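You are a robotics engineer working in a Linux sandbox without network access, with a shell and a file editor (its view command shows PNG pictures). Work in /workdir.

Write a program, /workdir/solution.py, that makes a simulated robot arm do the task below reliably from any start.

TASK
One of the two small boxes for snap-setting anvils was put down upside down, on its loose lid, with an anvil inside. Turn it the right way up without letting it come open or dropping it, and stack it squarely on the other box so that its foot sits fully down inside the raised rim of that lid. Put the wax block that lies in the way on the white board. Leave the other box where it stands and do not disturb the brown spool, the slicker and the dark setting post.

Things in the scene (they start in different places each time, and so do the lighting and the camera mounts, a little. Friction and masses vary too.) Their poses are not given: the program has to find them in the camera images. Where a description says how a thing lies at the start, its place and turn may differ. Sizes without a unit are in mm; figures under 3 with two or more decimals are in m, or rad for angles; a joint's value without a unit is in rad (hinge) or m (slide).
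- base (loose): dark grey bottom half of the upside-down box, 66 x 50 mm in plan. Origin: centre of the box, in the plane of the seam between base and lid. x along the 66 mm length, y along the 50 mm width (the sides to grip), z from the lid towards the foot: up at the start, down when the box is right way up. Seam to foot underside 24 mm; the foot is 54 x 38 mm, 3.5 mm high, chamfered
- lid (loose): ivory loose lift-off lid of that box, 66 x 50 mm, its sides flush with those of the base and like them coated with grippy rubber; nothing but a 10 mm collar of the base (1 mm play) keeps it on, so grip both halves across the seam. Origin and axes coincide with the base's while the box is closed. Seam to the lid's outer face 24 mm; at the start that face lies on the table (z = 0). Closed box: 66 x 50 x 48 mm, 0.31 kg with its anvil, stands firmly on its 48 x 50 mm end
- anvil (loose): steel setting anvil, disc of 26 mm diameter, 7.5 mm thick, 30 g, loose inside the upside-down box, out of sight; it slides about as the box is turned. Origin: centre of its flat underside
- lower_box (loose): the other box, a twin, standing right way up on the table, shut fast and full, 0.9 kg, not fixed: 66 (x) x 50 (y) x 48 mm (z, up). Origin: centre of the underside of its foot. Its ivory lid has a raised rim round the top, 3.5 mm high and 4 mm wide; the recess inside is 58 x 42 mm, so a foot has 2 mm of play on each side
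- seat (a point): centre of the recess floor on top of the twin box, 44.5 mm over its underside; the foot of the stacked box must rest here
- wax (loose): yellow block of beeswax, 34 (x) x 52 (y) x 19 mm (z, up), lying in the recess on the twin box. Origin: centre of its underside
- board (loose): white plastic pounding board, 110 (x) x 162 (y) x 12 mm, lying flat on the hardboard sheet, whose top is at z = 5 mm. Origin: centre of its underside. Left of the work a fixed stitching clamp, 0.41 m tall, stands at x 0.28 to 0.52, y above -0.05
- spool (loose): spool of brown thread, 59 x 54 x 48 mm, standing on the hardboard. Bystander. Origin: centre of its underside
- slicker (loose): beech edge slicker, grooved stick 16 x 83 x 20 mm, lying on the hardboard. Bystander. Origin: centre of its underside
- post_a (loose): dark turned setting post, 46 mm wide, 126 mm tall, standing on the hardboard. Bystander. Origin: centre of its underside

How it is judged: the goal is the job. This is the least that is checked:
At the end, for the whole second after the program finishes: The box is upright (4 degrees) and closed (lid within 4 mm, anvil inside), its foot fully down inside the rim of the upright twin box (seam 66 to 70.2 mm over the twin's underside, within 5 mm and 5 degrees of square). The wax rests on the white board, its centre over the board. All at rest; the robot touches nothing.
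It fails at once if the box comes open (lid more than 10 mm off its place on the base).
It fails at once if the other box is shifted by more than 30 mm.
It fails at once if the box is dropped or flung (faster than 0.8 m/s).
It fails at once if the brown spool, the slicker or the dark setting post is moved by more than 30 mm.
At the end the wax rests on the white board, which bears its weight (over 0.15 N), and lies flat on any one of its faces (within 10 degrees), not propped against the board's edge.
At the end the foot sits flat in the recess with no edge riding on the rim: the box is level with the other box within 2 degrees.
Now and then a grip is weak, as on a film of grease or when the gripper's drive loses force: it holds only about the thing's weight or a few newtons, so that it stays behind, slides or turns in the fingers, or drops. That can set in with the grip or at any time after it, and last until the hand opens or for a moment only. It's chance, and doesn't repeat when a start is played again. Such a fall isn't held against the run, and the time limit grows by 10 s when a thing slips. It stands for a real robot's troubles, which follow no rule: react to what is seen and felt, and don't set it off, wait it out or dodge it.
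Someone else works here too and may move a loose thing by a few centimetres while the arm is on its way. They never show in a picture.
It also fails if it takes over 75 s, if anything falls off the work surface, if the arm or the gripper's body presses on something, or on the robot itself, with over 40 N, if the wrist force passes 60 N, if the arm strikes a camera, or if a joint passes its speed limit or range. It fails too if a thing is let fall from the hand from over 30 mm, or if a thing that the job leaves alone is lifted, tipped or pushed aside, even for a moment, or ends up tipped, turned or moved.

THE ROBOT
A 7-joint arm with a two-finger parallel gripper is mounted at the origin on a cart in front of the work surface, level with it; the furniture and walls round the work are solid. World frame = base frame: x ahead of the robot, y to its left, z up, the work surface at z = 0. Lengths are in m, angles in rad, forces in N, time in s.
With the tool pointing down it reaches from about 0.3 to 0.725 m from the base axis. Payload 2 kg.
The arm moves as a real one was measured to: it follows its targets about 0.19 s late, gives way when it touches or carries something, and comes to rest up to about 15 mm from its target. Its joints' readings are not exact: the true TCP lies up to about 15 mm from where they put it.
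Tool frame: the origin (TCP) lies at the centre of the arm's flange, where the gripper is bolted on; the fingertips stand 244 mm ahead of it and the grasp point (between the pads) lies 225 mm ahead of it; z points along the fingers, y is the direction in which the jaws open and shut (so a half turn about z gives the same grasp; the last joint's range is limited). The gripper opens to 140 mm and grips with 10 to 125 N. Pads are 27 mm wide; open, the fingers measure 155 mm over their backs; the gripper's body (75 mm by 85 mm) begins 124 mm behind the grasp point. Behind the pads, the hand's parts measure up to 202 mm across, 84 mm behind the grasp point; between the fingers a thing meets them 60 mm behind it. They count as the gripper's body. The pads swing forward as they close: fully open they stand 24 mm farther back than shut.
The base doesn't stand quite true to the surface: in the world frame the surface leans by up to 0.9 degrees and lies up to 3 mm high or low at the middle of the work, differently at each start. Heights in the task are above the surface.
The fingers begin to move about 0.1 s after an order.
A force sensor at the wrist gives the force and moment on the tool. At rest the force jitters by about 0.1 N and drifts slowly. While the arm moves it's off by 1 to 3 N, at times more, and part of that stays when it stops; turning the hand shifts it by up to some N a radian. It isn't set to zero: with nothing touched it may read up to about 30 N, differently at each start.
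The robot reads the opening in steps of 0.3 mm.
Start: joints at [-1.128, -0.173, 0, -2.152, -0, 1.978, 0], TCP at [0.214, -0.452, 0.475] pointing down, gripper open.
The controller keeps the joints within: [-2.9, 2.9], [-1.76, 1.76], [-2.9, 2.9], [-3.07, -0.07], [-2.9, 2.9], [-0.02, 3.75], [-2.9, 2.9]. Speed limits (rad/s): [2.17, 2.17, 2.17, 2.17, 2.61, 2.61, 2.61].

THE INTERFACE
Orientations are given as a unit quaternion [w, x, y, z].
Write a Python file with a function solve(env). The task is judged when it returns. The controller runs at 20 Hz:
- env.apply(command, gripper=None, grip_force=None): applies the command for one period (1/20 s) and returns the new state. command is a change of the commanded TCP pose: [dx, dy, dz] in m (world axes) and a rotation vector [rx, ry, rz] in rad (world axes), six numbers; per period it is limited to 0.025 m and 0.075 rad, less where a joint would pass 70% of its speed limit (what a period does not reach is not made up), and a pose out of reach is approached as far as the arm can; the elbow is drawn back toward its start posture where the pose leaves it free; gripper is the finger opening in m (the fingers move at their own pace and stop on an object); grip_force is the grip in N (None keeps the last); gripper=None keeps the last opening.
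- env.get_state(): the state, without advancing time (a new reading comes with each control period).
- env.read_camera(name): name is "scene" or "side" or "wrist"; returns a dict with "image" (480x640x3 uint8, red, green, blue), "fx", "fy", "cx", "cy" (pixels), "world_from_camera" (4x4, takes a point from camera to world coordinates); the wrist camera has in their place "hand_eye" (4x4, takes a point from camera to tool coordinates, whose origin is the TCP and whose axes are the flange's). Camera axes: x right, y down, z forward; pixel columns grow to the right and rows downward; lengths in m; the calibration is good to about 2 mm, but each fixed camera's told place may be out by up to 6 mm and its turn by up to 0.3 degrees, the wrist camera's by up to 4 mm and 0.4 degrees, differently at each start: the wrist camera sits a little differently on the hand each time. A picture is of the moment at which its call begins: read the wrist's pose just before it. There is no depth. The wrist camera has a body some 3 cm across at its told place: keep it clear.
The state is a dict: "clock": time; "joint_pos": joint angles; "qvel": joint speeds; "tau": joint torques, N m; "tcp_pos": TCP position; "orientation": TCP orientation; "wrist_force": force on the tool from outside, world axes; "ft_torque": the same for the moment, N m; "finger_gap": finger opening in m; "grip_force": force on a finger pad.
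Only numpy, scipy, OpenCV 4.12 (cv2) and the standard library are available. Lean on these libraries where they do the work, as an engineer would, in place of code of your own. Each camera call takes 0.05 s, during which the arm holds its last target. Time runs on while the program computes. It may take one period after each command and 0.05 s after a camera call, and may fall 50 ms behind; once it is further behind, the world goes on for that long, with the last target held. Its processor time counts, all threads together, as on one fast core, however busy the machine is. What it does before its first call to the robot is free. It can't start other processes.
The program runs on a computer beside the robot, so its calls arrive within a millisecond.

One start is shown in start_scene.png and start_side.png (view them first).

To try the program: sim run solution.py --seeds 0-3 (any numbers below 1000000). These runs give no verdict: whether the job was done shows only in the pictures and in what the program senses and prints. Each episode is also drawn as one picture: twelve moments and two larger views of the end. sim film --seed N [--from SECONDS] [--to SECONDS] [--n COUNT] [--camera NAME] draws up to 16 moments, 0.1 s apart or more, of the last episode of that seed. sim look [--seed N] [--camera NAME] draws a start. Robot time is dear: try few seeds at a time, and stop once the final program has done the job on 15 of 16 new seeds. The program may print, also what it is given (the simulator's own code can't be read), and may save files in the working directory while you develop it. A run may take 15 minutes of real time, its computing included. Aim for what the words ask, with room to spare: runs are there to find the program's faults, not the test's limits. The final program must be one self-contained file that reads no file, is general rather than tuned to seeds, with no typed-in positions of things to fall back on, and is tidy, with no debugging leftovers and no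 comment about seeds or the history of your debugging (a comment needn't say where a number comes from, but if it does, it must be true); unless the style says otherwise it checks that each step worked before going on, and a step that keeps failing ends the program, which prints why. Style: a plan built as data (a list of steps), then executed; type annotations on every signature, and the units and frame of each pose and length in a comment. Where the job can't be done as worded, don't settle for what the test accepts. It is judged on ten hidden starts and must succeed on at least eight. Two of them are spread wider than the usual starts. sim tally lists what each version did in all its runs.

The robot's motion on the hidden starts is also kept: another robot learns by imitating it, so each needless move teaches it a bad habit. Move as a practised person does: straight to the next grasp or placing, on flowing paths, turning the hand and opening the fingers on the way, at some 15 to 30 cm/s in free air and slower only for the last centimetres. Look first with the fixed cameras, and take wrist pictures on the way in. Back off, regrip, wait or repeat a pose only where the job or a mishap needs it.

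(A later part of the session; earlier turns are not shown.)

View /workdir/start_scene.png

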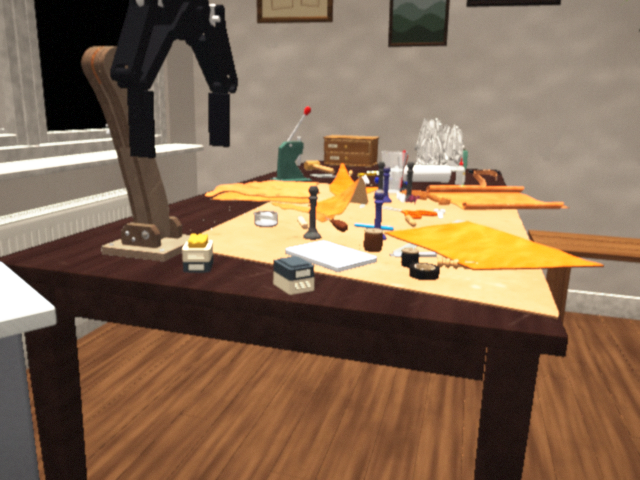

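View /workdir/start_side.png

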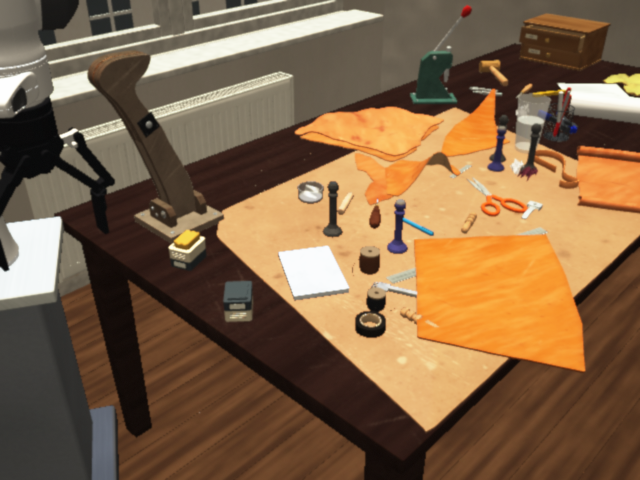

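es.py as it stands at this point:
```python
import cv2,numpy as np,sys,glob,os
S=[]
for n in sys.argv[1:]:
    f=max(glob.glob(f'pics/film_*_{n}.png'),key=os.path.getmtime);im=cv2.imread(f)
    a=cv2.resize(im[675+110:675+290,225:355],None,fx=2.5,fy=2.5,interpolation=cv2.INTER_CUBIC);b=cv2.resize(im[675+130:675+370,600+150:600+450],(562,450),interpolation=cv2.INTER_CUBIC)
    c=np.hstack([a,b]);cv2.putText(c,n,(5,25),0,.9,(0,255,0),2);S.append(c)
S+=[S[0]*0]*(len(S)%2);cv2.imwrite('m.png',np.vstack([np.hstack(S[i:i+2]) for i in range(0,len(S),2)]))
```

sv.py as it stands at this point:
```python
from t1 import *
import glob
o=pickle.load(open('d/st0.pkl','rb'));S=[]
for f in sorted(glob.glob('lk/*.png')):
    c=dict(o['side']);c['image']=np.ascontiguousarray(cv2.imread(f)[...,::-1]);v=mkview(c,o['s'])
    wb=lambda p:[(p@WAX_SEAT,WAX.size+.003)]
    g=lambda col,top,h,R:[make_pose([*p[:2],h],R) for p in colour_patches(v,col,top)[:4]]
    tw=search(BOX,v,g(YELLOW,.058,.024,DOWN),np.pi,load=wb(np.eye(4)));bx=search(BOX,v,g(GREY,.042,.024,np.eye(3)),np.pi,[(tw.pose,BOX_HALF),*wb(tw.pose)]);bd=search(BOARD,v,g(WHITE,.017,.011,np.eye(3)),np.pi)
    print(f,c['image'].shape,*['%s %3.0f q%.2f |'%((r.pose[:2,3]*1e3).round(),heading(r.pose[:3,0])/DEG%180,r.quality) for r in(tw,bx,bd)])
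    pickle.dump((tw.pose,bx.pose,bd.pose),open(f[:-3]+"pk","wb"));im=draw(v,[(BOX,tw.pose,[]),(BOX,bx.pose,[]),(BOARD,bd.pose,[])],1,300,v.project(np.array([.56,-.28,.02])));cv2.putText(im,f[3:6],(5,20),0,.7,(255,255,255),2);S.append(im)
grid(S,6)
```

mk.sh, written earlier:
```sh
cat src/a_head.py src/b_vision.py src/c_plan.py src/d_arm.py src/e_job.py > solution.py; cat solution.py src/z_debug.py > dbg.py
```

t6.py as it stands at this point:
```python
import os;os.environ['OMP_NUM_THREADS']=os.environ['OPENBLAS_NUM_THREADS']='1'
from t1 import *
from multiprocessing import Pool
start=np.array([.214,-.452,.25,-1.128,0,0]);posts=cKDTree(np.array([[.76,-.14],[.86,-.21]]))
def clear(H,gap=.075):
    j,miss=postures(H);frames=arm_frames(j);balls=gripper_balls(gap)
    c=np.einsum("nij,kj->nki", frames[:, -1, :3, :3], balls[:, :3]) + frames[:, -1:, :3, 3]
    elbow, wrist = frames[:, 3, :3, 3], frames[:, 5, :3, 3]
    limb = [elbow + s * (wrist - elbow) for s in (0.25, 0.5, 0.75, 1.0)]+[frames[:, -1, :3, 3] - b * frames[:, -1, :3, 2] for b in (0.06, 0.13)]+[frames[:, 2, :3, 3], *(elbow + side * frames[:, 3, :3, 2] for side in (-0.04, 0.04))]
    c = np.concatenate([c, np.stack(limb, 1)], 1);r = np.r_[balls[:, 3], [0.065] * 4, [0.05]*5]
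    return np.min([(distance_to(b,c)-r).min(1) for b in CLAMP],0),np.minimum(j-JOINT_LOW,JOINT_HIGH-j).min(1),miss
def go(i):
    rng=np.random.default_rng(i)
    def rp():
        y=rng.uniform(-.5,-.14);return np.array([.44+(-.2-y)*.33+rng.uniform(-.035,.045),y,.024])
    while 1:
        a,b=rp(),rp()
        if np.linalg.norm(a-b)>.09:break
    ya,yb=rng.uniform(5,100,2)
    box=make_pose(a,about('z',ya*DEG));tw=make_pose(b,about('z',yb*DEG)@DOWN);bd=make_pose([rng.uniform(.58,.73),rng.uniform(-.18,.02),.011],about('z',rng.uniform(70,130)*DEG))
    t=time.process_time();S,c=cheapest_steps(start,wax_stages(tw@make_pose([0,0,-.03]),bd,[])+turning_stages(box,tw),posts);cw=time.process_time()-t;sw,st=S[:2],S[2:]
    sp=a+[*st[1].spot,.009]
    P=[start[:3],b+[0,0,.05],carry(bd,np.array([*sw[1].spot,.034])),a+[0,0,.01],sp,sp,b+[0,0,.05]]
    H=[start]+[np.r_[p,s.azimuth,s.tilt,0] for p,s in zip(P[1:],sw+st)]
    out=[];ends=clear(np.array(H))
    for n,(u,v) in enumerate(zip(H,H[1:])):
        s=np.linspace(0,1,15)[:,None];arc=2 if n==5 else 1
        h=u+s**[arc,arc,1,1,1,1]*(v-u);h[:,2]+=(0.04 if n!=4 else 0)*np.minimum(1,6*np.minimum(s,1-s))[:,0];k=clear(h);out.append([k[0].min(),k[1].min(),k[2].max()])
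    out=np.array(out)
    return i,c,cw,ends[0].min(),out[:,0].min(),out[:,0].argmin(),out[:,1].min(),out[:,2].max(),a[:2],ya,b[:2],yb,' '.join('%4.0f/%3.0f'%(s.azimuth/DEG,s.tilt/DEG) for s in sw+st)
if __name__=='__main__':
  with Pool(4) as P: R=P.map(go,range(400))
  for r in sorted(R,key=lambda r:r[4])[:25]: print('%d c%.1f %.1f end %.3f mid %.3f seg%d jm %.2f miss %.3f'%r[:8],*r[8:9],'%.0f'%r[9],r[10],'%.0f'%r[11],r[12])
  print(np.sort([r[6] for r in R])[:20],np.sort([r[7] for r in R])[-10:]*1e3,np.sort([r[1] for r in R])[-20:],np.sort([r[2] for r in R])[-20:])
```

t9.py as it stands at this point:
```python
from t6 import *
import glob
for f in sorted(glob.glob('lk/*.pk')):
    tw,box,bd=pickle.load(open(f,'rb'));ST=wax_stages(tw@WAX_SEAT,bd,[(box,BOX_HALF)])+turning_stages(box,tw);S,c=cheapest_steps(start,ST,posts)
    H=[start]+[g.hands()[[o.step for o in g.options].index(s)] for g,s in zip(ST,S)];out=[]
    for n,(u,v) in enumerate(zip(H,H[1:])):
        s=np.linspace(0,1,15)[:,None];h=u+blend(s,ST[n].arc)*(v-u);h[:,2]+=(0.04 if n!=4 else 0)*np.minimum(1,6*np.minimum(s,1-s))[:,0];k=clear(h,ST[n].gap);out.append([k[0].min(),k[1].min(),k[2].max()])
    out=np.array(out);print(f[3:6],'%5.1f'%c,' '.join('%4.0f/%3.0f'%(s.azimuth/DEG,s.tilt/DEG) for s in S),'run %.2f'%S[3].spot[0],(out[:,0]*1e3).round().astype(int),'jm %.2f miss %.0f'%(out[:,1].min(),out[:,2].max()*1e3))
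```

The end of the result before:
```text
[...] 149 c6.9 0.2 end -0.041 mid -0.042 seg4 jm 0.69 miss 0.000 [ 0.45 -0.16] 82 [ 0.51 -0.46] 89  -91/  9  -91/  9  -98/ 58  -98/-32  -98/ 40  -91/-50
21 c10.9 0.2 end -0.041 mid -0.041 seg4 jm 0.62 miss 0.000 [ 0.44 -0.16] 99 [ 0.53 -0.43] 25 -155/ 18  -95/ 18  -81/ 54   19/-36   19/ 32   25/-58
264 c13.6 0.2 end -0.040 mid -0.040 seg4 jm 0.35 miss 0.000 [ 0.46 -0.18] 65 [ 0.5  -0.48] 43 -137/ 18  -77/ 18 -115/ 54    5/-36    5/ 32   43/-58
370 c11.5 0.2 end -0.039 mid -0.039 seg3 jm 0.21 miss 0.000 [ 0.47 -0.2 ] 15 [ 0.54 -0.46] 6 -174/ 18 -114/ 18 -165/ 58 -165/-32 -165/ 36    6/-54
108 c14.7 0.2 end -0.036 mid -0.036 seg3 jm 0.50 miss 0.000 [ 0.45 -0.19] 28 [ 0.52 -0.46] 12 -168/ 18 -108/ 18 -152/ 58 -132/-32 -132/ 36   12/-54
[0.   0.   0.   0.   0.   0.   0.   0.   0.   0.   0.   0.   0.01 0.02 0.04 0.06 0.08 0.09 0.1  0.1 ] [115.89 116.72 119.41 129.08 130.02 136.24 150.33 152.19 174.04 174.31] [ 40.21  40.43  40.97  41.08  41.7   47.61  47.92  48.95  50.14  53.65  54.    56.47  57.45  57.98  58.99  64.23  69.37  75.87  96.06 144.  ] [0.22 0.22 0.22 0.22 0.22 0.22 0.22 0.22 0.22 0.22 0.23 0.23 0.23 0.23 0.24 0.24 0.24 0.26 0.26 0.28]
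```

```bash
cd /workdir; python3 - <<'E'
s=open('t6.py').read()
s=s.replace("sp=a+[*st[1].spot,.009]","sp=a+free_run(a,tw)[0]*st[1].spot[0]+[0,0,.009]");open('t6.py','w').write(s)
s=open('t9.py').read()
s=s.replace("H=[start]+[g.hands()[[o.step for o in g.options].index(s)] for g,s in zip(ST,S)];out=[]","""H=[start];key=0;out=[]
    for g,s in zip(ST,S): i=[(o.step,o.needs) for o in g.options].index((s,key));key=g.options[i].gives;H.append(g.hands()[i])""");open('t9.py','w').write(s)
E
python3 t9.py | cut -c1-200 | awk '{print}' | grep -E '^(101|501|510|512|513|515|523|524|526|529|531)'; python3 t6.py | cut -c1-170
```

```text
101  11.5 -133/ 18 -103/ 18 -124/ 54 -124/-36 -124/ 36   47/-54 run 0.00 [159  62  62  45  45 133] jm 0.65 miss 0
501  10.2 -114/ 18 -114/ 18 -115/ 58   25/-32   25/ 32   66/-58 run 0.04 [158  61  61  43  26  26] jm 0.47 miss 0
510  10.8 -115/ 18  -85/ 18 -114/ 58 -134/-32 -134/ 45 -115/-45 run 0.16 [161  39  39  47  47  31] jm 0.64 miss 0
512   9.9 -125/  9 -125/  9 -134/ 54 -134/-36 -134/ 45 -125/-45 run 0.00 [153  54  54  46  46  24] jm 0.65 miss 0
513   8.6 -117/  9 -117/  9 -113/ 50    7/-40    7/ 32   63/-58 run 0.08 [53 53 62 65 57 57] jm 0.33 miss 0
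515  16.0   52/  0   52/  0   80/ 45   60/-45   60/ 32   52/-58 run 0.00 [97 66 13 13 51 51] jm 0.46 miss 0
523  26.6 -119/ 18 -119/ 18 -136/ 58 -116/-32 -116/ 36   61/-54 run 0.00 [ 7  7 72 63 63 32] jm 0.32 miss 0
524  24.5 -105/ 18  -75/ 18 -120/ 58 -120/-32 -120/ 36   75/-54 run 0.00 [14 14 17 50 50 37] jm 0.30 miss 0
526  10.3 -125/ 18  -95/ 18  -98/ 54   22/-36   22/ 32   55/-58 run 0.20 [167  33  33  62  45  45] jm 0.58 miss 0
529  18.2 -102/ 18 -102/ 18 -127/ 58 -147/-32 -147/ 45 -102/-45 run 0.04 [150  58  58  38  38  10] jm 0.44 miss 0
531   8.3 -125/  0 -125/  0 -122/ 54   18/-36   18/ 36   55/-54 run 0.20 [147  62  62  86  52  52] jm 0.59 miss 0
361 c96.1 0.2 end -0.045 mid -0.045 seg2 jm 0.56 miss 0.000 [ 0.56 -0.49] 57 [ 0.49 -0.37] 78   78/-18   48/-18   57/ 54   57/-36   57/ 40   78/-50
147 c58.0 0.1 end -0.006 mid -0.042 seg3 jm 0.17 miss 0.000 [ 0.45 -0.14] 79 [ 0.47 -0.27] 32 -148/ 18  -88/ 18 -101/ 45   19/-45   19/ 32   32/-58
6 c64.2 0.1 end 0.007 mid -0.028 seg3 jm 0.11 miss 0.000 [ 0.44 -0.14] 70 [ 0.45 -0.26] 17   17/ 18 -103/ 18 -110/ 50   10/-40   10/ 32   17/-58
34 c144.0 0.1 end -0.017 mid -0.025 seg2 jm 0.39 miss 0.000 [ 0.57 -0.5 ] 51 [ 0.53 -0.41] 80 -100/-18   80/-18   51/ 45   51/-45   51/ 32 -100/-58
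18 c47.6 0.2 end 0.009 mid -0.023 seg3 jm 0.10 miss 0.000 [ 0.43 -0.15] 50 [ 0.47 -0.27] 17 -163/ 18 -103/ 18 -130/ 50   10/-40   10/ 32   17/-58
259 c54.0 0.2 end -0.018 mid -0.018 seg5 jm 0.61 miss 0.000 [ 0.47 -0.28] 16 [ 0.57 -0.5 ] 54 -126/  0 -126/  0 -164/ 58 -124/-32 -124/ 45 -126/-45
151 c57.4 0.2 end -0.017 mid -0.017 seg5 jm 0.62 miss 0.000 [ 0.49 -0.33] 46 [ 0.58 -0.5 ] 50 -130/ 18  -70/ 18 -134/ 58 -134/-32 -134/ 45 -130/-45
350 c16.2 0.1 end 0.014 mid -0.017 seg3 jm 0.16 miss 0.000 [ 0.43 -0.18] 75 [ 0.49 -0.31] 74 -106/  0 -106/  0 -105/ 45   15/-45   15/ 32   74/-58
57 c38.9 0.1 end -0.015 mid -0.015 seg3 jm 0.27 miss 0.000 [ 0.47 -0.16] 12 [ 0.49 -0.3 ] 29 -151/ 18 -121/ 18 -168/ 58 -148/-32 -148/ 45   29/-45
299 c49.0 0.2 end -0.013 mid -0.013 seg5 jm 0.67 miss 0.000 [ 0.45 -0.24] 65 [ 0.56 -0.49] 53 -127/  9 -127/  9 -115/ 58 -135/-32 -135/ 45 -127/-45
60 c75.9 0.1 end -0.012 mid -0.012 seg5 jm 0.61 miss 0.000 [ 0.47 -0.38] 87 [ 0.58 -0.48] 57 -123/-18   87/-18   87/ 45   47/-45   47/ 45 -123/-45
158 c59.0 0.1 end -0.004 mid -0.006 seg4 jm 0.10 miss 0.000 [ 0.45 -0.15] 76 [ 0.48 -0.29] 99  -81/ 18  -81/ 18 -104/ 50 -164/-40 -164/ 45   99/-45
183 c47.9 0.1 end -0.000 mid -0.005 seg4 jm 0.14 miss 0.000 [ 0.46 -0.16] 78 [ 0.43 -0.25] 76 -104/ 18 -134/ 18 -102/ 58 -162/-32 -162/ 45   76/-45
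365 c29.7 0.1 end -0.001 mid -0.001 seg3 jm 0.56 miss 0.000 [ 0.55 -0.47] 52 [ 0.48 -0.37] 51 -129/ 18 -129/ 18 -128/ 50 -128/-40 -128/ 32   51/-58
53 c40.4 0.1 end -0.000 mid -0.000 seg5 jm 0.60 miss 0.000 [ 0.56 -0.5 ] 15 [ 0.54 -0.38] 68 -112/ 18  -82/ 18 -165/ 58 -125/-32 -125/ 36 -112/-54
268 c19.0 0.1 end 0.000 mid 0.000 seg3 jm 0.26 miss 0.000 [ 0.46 -0.18] 27 [ 0.45 -0.3 ] 39 -141/ 18 -111/ 18 -153/ 58 -153/-32 -153/ 36   39/-54
31 c26.2 0.1 end 0.016 mid 0.001 seg3 jm 0.12 miss 0.000 [ 0.4  -0.17] 69 [ 0.46 -0.26] 9 -171/  9 -111/  9 -111/ 54    9/-36    9/ 36    9/-54
317 c19.0 0.2 end 0.001 mid 0.001 seg3 jm 0.23 miss 0.000 [ 0.46 -0.18] 25 [ 0.44 -0.29] 63 -117/ 18 -117/ 18 -155/ 58 -155/-32 -155/ 40   63/-50
333 c22.4 0.1 end 0.007 mid 0.001 seg4 jm 0.15 miss 0.000 [ 0.46 -0.17] 97 [ 0.5 -0.3] 64 -116/ 18  -86/ 18  -83/ 58 -163/-32 -163/ 45   64/-45
7 c53.7 0.2 end 0.003 mid 0.003 seg4 jm 0.60 miss 0.000 [ 0.54 -0.39] 81 [ 0.57 -0.5 ] 49   49/-18   79/-18   81/ 45   61/-45   61/ 45   49/-45
32 c69.4 0.1 end 0.003 mid 0.003 seg4 jm 0.65 miss 0.000 [ 0.53 -0.44] 70 [ 0.49 -0.36] 97  -83/-18   67/-18   70/ 45   50/-45   50/ 45  -83/-45
196 c32.7 0.2 end 0.003 mid 0.003 seg2 jm 0.36 miss 0.000 [ 0.57 -0.46] 62 [ 0.46 -0.17] 67   67/-18   67/-18   62/ 45   62/-45   62/ 32   67/-58
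4 c38.8 0.2 end 0.005 mid 0.005 seg2 jm 0.27 miss 0.000 [ 0.52 -0.35] 97 [ 0.42 -0.15] 93   93/-18   93/-18   97/ 45   77/-45   77/ 32   93/-58
157 c36.2 0.2 end 0.007 mid 0.007 seg3 jm 0.72 miss 0.000 [ 0.54 -0.38] 87 [ 0.56 -0.49] 68   68/  0   68/  0   87/ 45 -113/-45 -113/ 45 -112/-45
38 c13.2 0.1 end 0.007 mid 0.007 seg3 jm 0.55 miss 0.000 [ 0.49 -0.34] 75 [ 0.49 -0.45] 69 -111/ 18 -111/ 18 -105/ 45  -85/-45  -85/ 40 -111/-50
[0.1  0.1  0.11 0.12 0.12 0.12 0.13 0.14 0.15 0.15 0.16 0.16 0.17 0.17 0.18 0.18 0.19 0.2  0.2  0.22] [0.   0.   0.   0.   0.   0.   0.   0.06 0.11 0.36] [ 40.21  40.43
```

```bash
cd /workdir; sh mk.sh; diff sol_v42.py solution.py; sim run solution.py --seeds 1013,2000-2006 | grep -v drawn; python3 es.py 1013 2000 2001 2002 2003 2004 2005 2006
```

View /workdir/m.png

```text
721a722
>     limb += [frames[:, 2, :3, 3], *(elbow + side * frames[:, 3, :3, 2] for side in (-0.04, 0.04))]
723c724
<     radii = np.r_[balls[:, 3], [0.065] * 4, 0.05, 0.05]
---
>     radii = np.r_[balls[:, 3], [0.065] * 4, [0.05] * 5]  # m: gripper, forearm, then wrist, upper arm and elbow
seed 1013: ran (28.21 s, 0.56 s of it while the program computed)
  peaks (forces smoothed over 0.04 s; joint_speed as a share of its limit): {'wrist_N': 7.97, 'joint_speed': 0.49}; upsets: ['board was moved 30 mm at 5.1 s']
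  printed:
    Done: the wax is on the board and the box is stacked, [-1.6 -0.7 -0.8] mm and [0.1 0.1 0.1] degrees off its seat as the wrist camera sees it.
seed 2000: ran (30.34 s, 1.29 s of it while the program computed)
  peaks (forces smoothed over 0.04 s; joint_speed as a share of its limit): {'wrist_N': 5.97, 'joint_speed': 0.51}; upsets: ['board was moved 18 mm at 2.3 s']
  printed:
    At 11.3 s: the grip is weak.
    Done: the wax is on the board and the box is stacked, [-0.  -0.  -0.9] mm and [-0.   0.  -0.5] degrees off its seat as the wrist camera sees it.
seed 2001: ran (29.52 s, 0.37 s of it while the program computed)
  peaks (forces smoothed over 0.04 s; joint_speed as a share of its limit): {'wrist_N': 10.3, 'joint_speed': 0.52}
  printed:
    At 19.4 s: the grip is weak.
    Done: the wax is on the board and the box is stacked, [-0.7  0.2 -0.4] mm and [-0.2 -0.8  1.6] degrees off its seat as the wrist camera sees it.
seed 2002: ran (27.83 s, 0.43 s of it while the program computed)
  peaks (forces smoothed over 0.04 s; joint_speed as a share of its limit): {'wrist_N': 6.95, 'joint_speed': 0.51}
  printed:
    Done: the wax is on the board and the box is stacked, [-0.2  1.1  0.2] mm and [-0.1 -0.1  1.4] degrees off its seat as the wrist camera sees it.
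seed 2003: stopped at 9.39 s: the arm or the gripper's body pressed on something with over 40 N (arm wrist1 on stitching_clamp_c9) (9.39 s, 0.38 s of it while the program computed)
  peaks (forces smoothed over 0.04 s; joint_speed as a share of its limit): {'wrist_N': 6.11, 'joint_speed': 0.45}
seed 2004: ran (25.99 s, 0.39 s of it while the program computed)
  peaks (forces smoothed over 0.04 s; joint_speed as a share of its limit): {'wrist_N': 6.24, 'joint_speed': 0.48}; upsets: ['board was moved 35 mm at 3.1 s']
  printed:
    Done: the wax is on the board and the box is stacked, [-0.5 -0.3 -0. ] mm and [ 0.1 -0.   0.5] degrees off its seat as the wrist camera sees it.
seed 2005: ran (39.94 s, 1.39 s of it while the program computed)
  peaks (forces smoothed over 0.04 s; joint_speed as a share of its limit): {'wrist_N': 3.63, 'joint_speed': 0.54}
  printed:
    At 3.1 s: could not line up on the wax.
    At 7.7 s: could not line up on the wax.
    At 13.5 s: could not line up on the wax.
    At 20.8 s: could not line up on the wax.
    At 26.5 s: could not line up on the wax.
    At 32.2 s: could not line up on the wax.
    At 38.6 s: could not line up on the wax.
    Giving up: after 6 more tries could not line up on the wax.
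seed 2006: ran (28.89 s, 0.49 s of it while the program computed)
  peaks (forces smoothed over 0.04 s; joint_speed as a share of its limit): {'wrist_N': 5.37, 'joint_speed': 0.5}; upsets: ['board was moved 24 mm at 4.8 s']
  printed:
    Done: the wax is on the board and the box is stacked, [-2.4 -0.2 -1.4] mm and [-0.  -0.1 -0.5] degrees off its seat as the wrist camera sees it.
8 run
```

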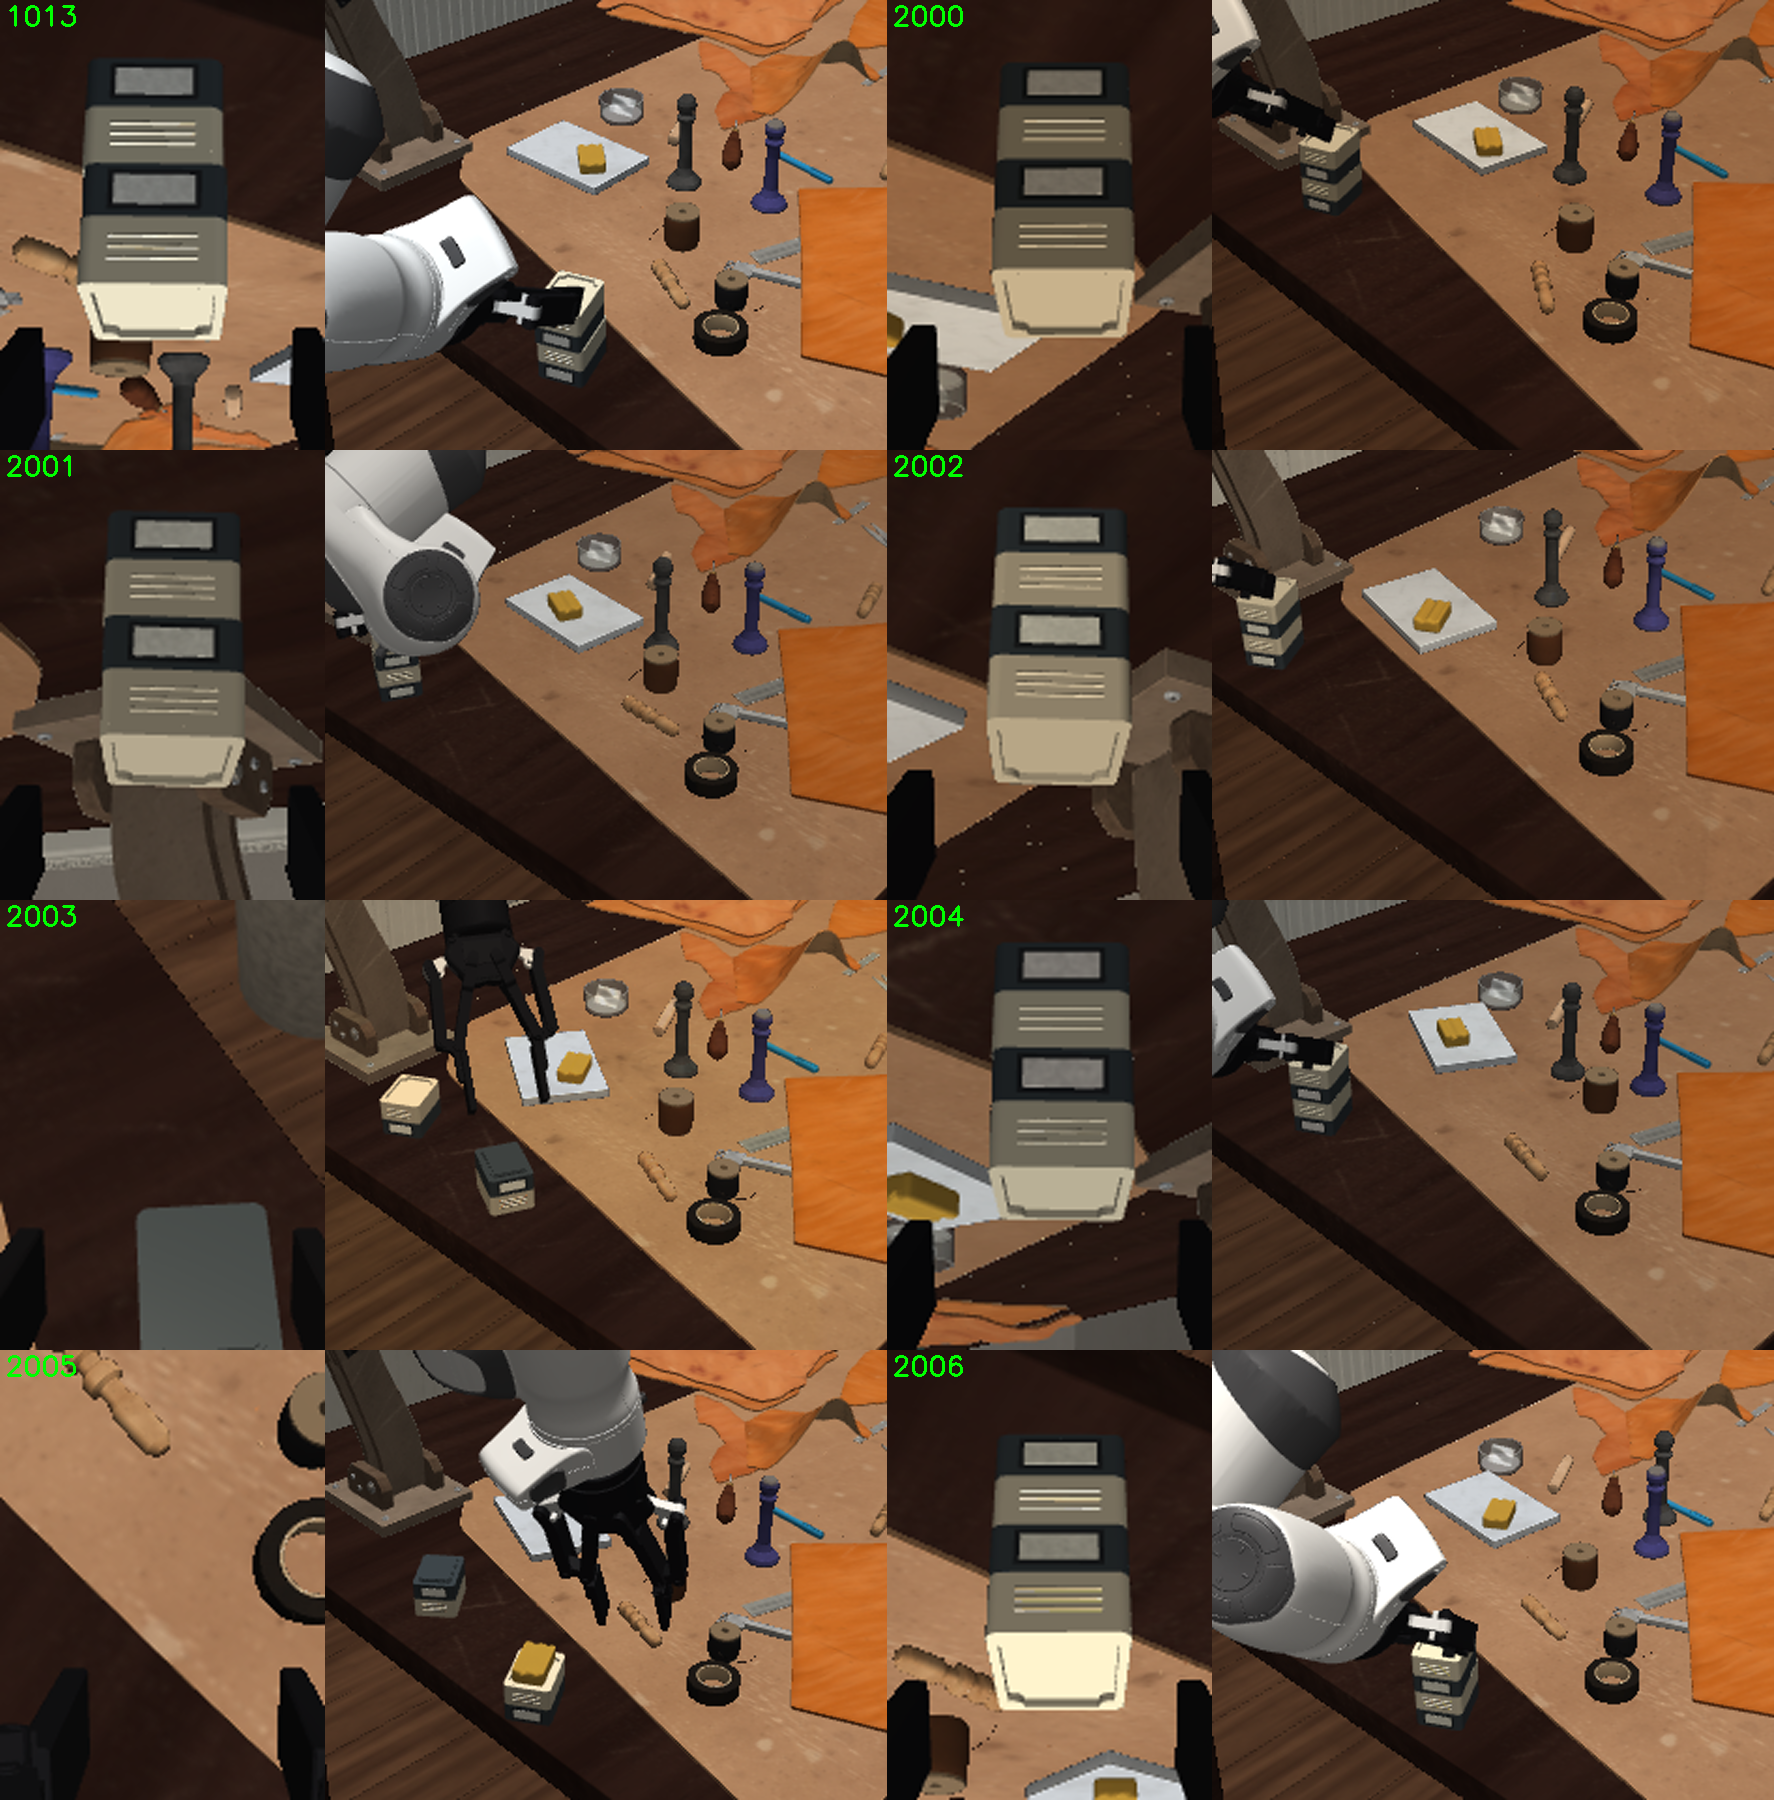

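```bash
cd /workdir; mkdir -p lk0; mv lk/* lk0/; for s in 2003 2005; do f=$(sim look --seed $s --camera side | awk '{print $2}'); cp $f lk/$s.png; done; python3 sv.py; python3 t9.py; cp m.png m2.png; sim film --seed 2003 --from 7.4 --to 9.39 --n 4 --camera scene; sim film --seed 2005 --from 0 --to 3.2 --n 4 --camera side
```

```text
lk/2003.png (480, 640, 3) [ 423. -164.]  56 q0.61 | [ 499. -338.]  95 q0.73 | [ 617. -104.]  85 q0.90 |
lk/2005.png (480, 640, 3) [ 495. -455.] 151 q0.46 | [ 447. -234.]  69 q0.45 | [ 608. -115.]  91 q0.43 |
200  37.7   56/-18   56/-18   95/ 45   55/-45   55/ 32   56/-58 run 0.00 [56 52 -8 -8 46 46] jm 0.28 miss 0
200  11.1  -29/  9  -59/  9 -111/ 58 -111/-32 -111/ 45  -29/-45 run 0.08 [125  55  55  39  39 101] jm 0.13 miss 0
picture: /workdir/pics/part_13_2003.png
picture: /workdir/pics/part_14_2005.png
```

View /workdir/pics/part_13_2003.png

View /workdir/pics/part_14_2005.png

View /workdir/lk/2005.png

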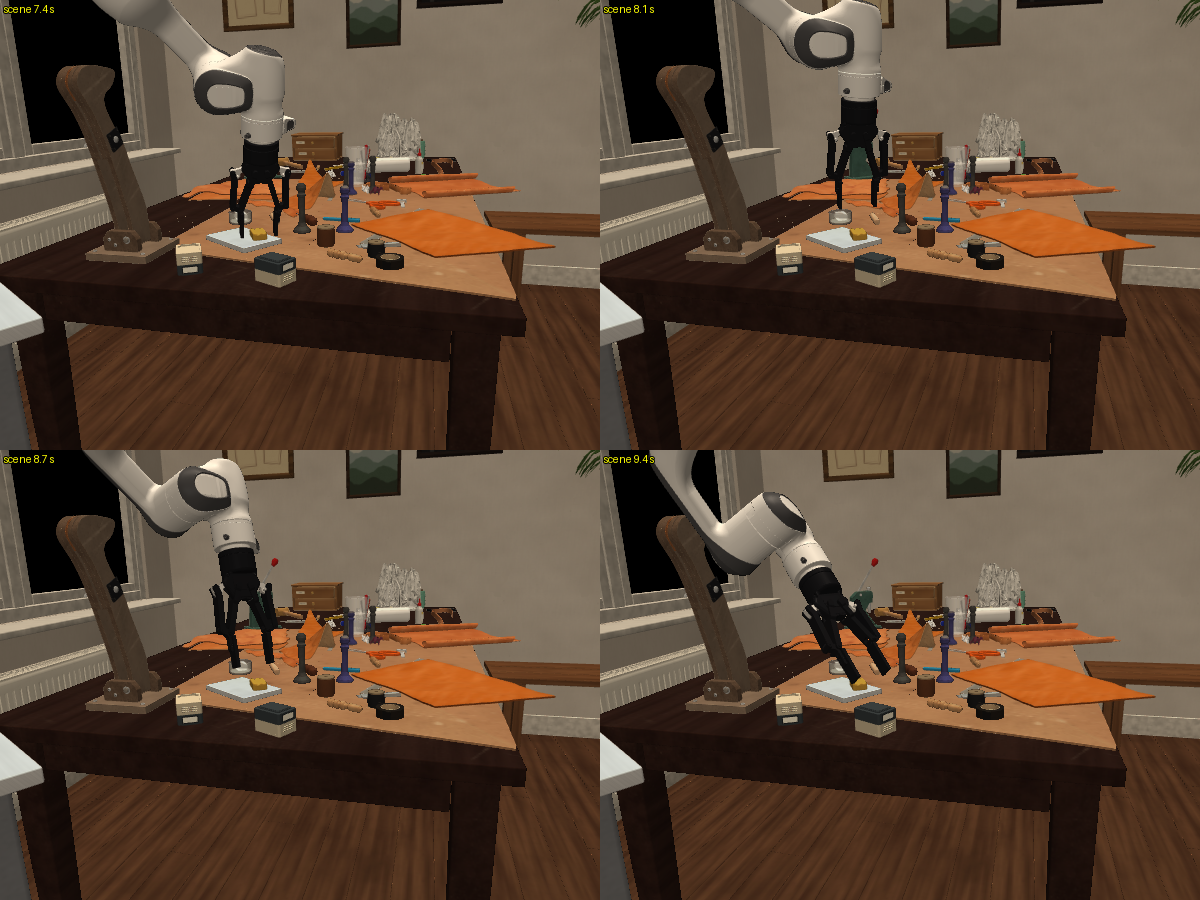

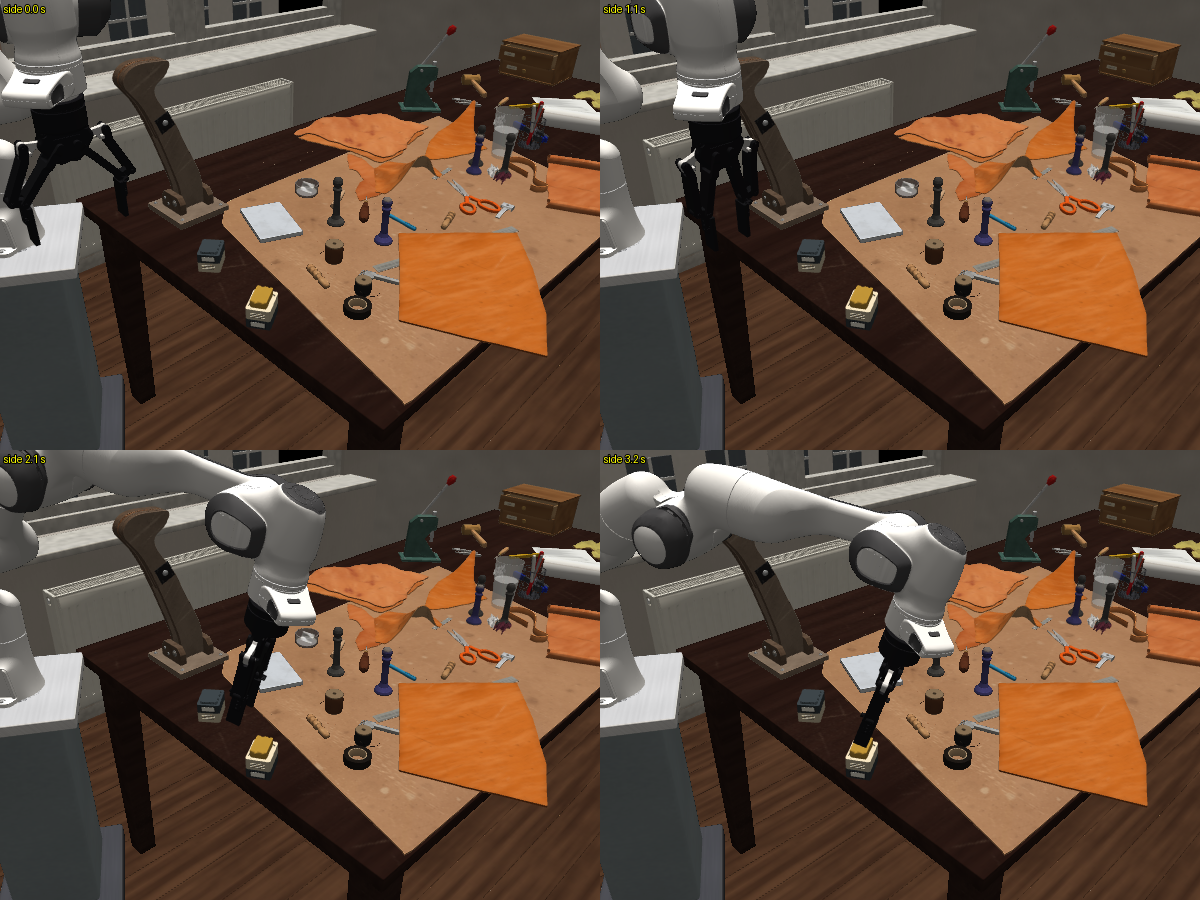

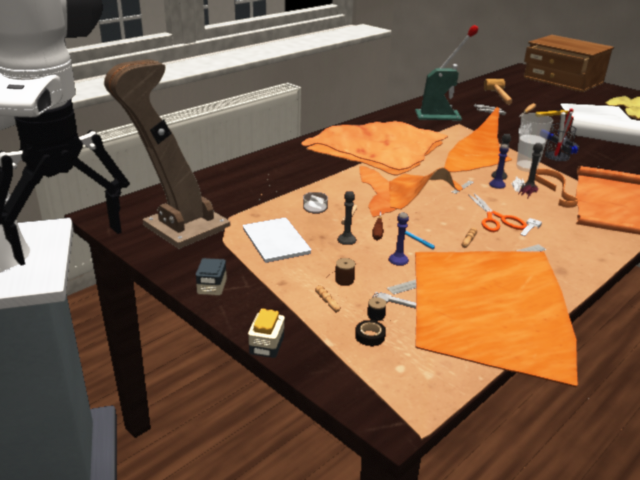

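```bash
cd /workdir; cat > eb3.py <<'E'
from t6 import *
tw,bx,bd=pickle.load(open('lk/2003.pk','rb'))
for dy in (0,-.015):
  for az in azimuths(bx,1):
    for slant in (45,50):
        h=np.r_[bx[:3,3]+[0,dy,0],az,slant*DEG,0];h[:3]+=tool_pose(h)[:3,:3]@box_grip(slant*DEG,True,1)
        up=h.copy();up[:3]+=-tool_pose(h*[1,1,1,1,.4,1])[:3,2]*.1
        H=np.array([h,up]);q,m=postures(H);print(dy,'%.0f'%(az/DEG),slant,q[0],q[1],m*1e3,clear(H)[0]*1e3,awkwardness(H,.072,[],posts))
o=pickle.load(open('d/st0.pkl','rb'));c=dict(o['side']);c['image']=np.ascontiguousarray(cv2.imread('lk/2005.png')[...,::-1]);v=mkview(c,o['s'])
g=make_pose([*colour_patches(v,YELLOW,.058)[0][:2],.024],DOWN);load=[(WAX_SEAT,WAX.size+.003)]
for p in turned(g,np.arange(0,180,15)*DEG):
    r,s=sweep(BOX,[p],v,.02,.004,moved(p,load));f=sight(BOX,r,v,r,resting_spread(r,.002,.01),moved(r,load),(4,3,2.5));w=f.pose@WAX_SEAT;fw=sight(WAX,w,v,w,np.r_[[.002]*3,[.02]*3],[],(3,2.5))
    print('%3.0f'%(heading(p[:3,0])/DEG),(r-g)[:2,3]*1e3,'%.2f'%s,'%3.0f'%(heading(f.pose[:3,0])/DEG),'sup %.2f col %.2f q %.2f | wax %.2f %.2f'%(f.support,f.colour,f.quality,fw.support,fw.colour))
E
python3 eb3.py
```

```text
0 -85 45 [-0.97  1.29  0.3  -0.6   0.18  1.24  0.69] [-1.04  1.    0.29 -0.9   0.2   1.25  0.68] [ 9.26 38.76] [148.62 157.21] [ 68.89 639.33]
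0 -85 50 [-1.04  1.15  0.3  -0.9   0.2   1.32  0.65] [-1.07  1.03  0.3  -0.9   0.21  1.2   0.68] [31.98 61.17] [158.7  164.29] [ 470.76 1341.  ]
0 95 45 [ 0.05  0.35 -0.35 -2.31 -1.33  2.52 -0.76] [-0.06  0.08 -0.15 -2.39 -1.17  2.34 -0.96] [0. 0.] [-8.11 -9.5 ] [24.02 25.15]
0 95 50 [ 0.12  0.39 -0.37 -2.31 -1.39  2.44 -0.65] [ 0.02  0.11 -0.17 -2.39 -1.25  2.27 -0.84] [0. 0.] [-24.35 -29.02] [37.45 41.41]
-0.015 -85 45 [-1.02  1.16  0.29 -0.84  0.18  1.34  0.65] [-1.05  1.    0.28 -0.9   0.2   1.25  0.67] [22.81 50.58] [154.41 159.85] [275.97 981.52]
-0.015 -85 50 [-1.05  1.15  0.29 -0.9   0.2   1.31  0.64] [-1.07  1.03  0.29 -0.9   0.21  1.2   0.66] [43.78 72.79] [161.74 166.55] [ 777.03 1792.83]
-0.015 95 45 [ 0.03  0.36 -0.37 -2.3  -1.34  2.54 -0.77] [-0.09  0.09 -0.15 -2.38 -1.19  2.36 -0.97] [0. 0.] [-4.24 -2.34] [20.89 19.37]
-0.015 95 50 [ 0.1   0.4  -0.38 -2.3  -1.41  2.47 -0.65] [-0.01  0.12 -0.18 -2.39 -1.28  2.29 -0.85] [0. 0.] [-21.01 -21.96] [34.65 35.45]
  0 [ 0. -8.] 0.97 -29 sup 0.39 col 0.37 q 0.22 | wax 0.36 0.50
 15 [8. 4.] 0.96   5 sup 0.19 col 0.55 q 0.16 | wax 0.41 0.63
 30 [ 4. -8.] 1.04  47 sup 0.27 col 0.54 q 0.22 | wax 0.72 0.72
 45 [-4.  4.] 1.19  49 sup 0.25 col 0.67 q 0.25 | wax 0.73 0.76
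 60 [0. 4.] 1.50  50 sup 0.35 col 0.60 q 0.32 | wax 0.85 0.75
 75 [-4.  4.] 1.42  49 sup 0.37 col 0.57 q 0.32 | wax 0.85 0.74
 90 [-4. 16.] 1.12  76 sup 0.28 col 0.57 q 0.24 | wax 0.61 0.86
105 [-8. 12.] 1.01 113 sup 0.25 col 0.47 q 0.18 | wax 0.22 0.56
120 [-8.  8.] 1.09 130 sup 0.25 col 0.49 q 0.19 | wax 0.23 0.50
135 [-16.   4.] 1.13 130 sup 0.25 col 0.55 q 0.21 | wax 0.21 0.50
150 [-12.   0.] 1.24 151 sup 0.46 col 0.64 q 0.46 | wax 0.38 0.55
165 [ 0. -4.] 1.10 153 sup 0.47 col 0.55 q 0.40 | wax 0.40 0.56
```

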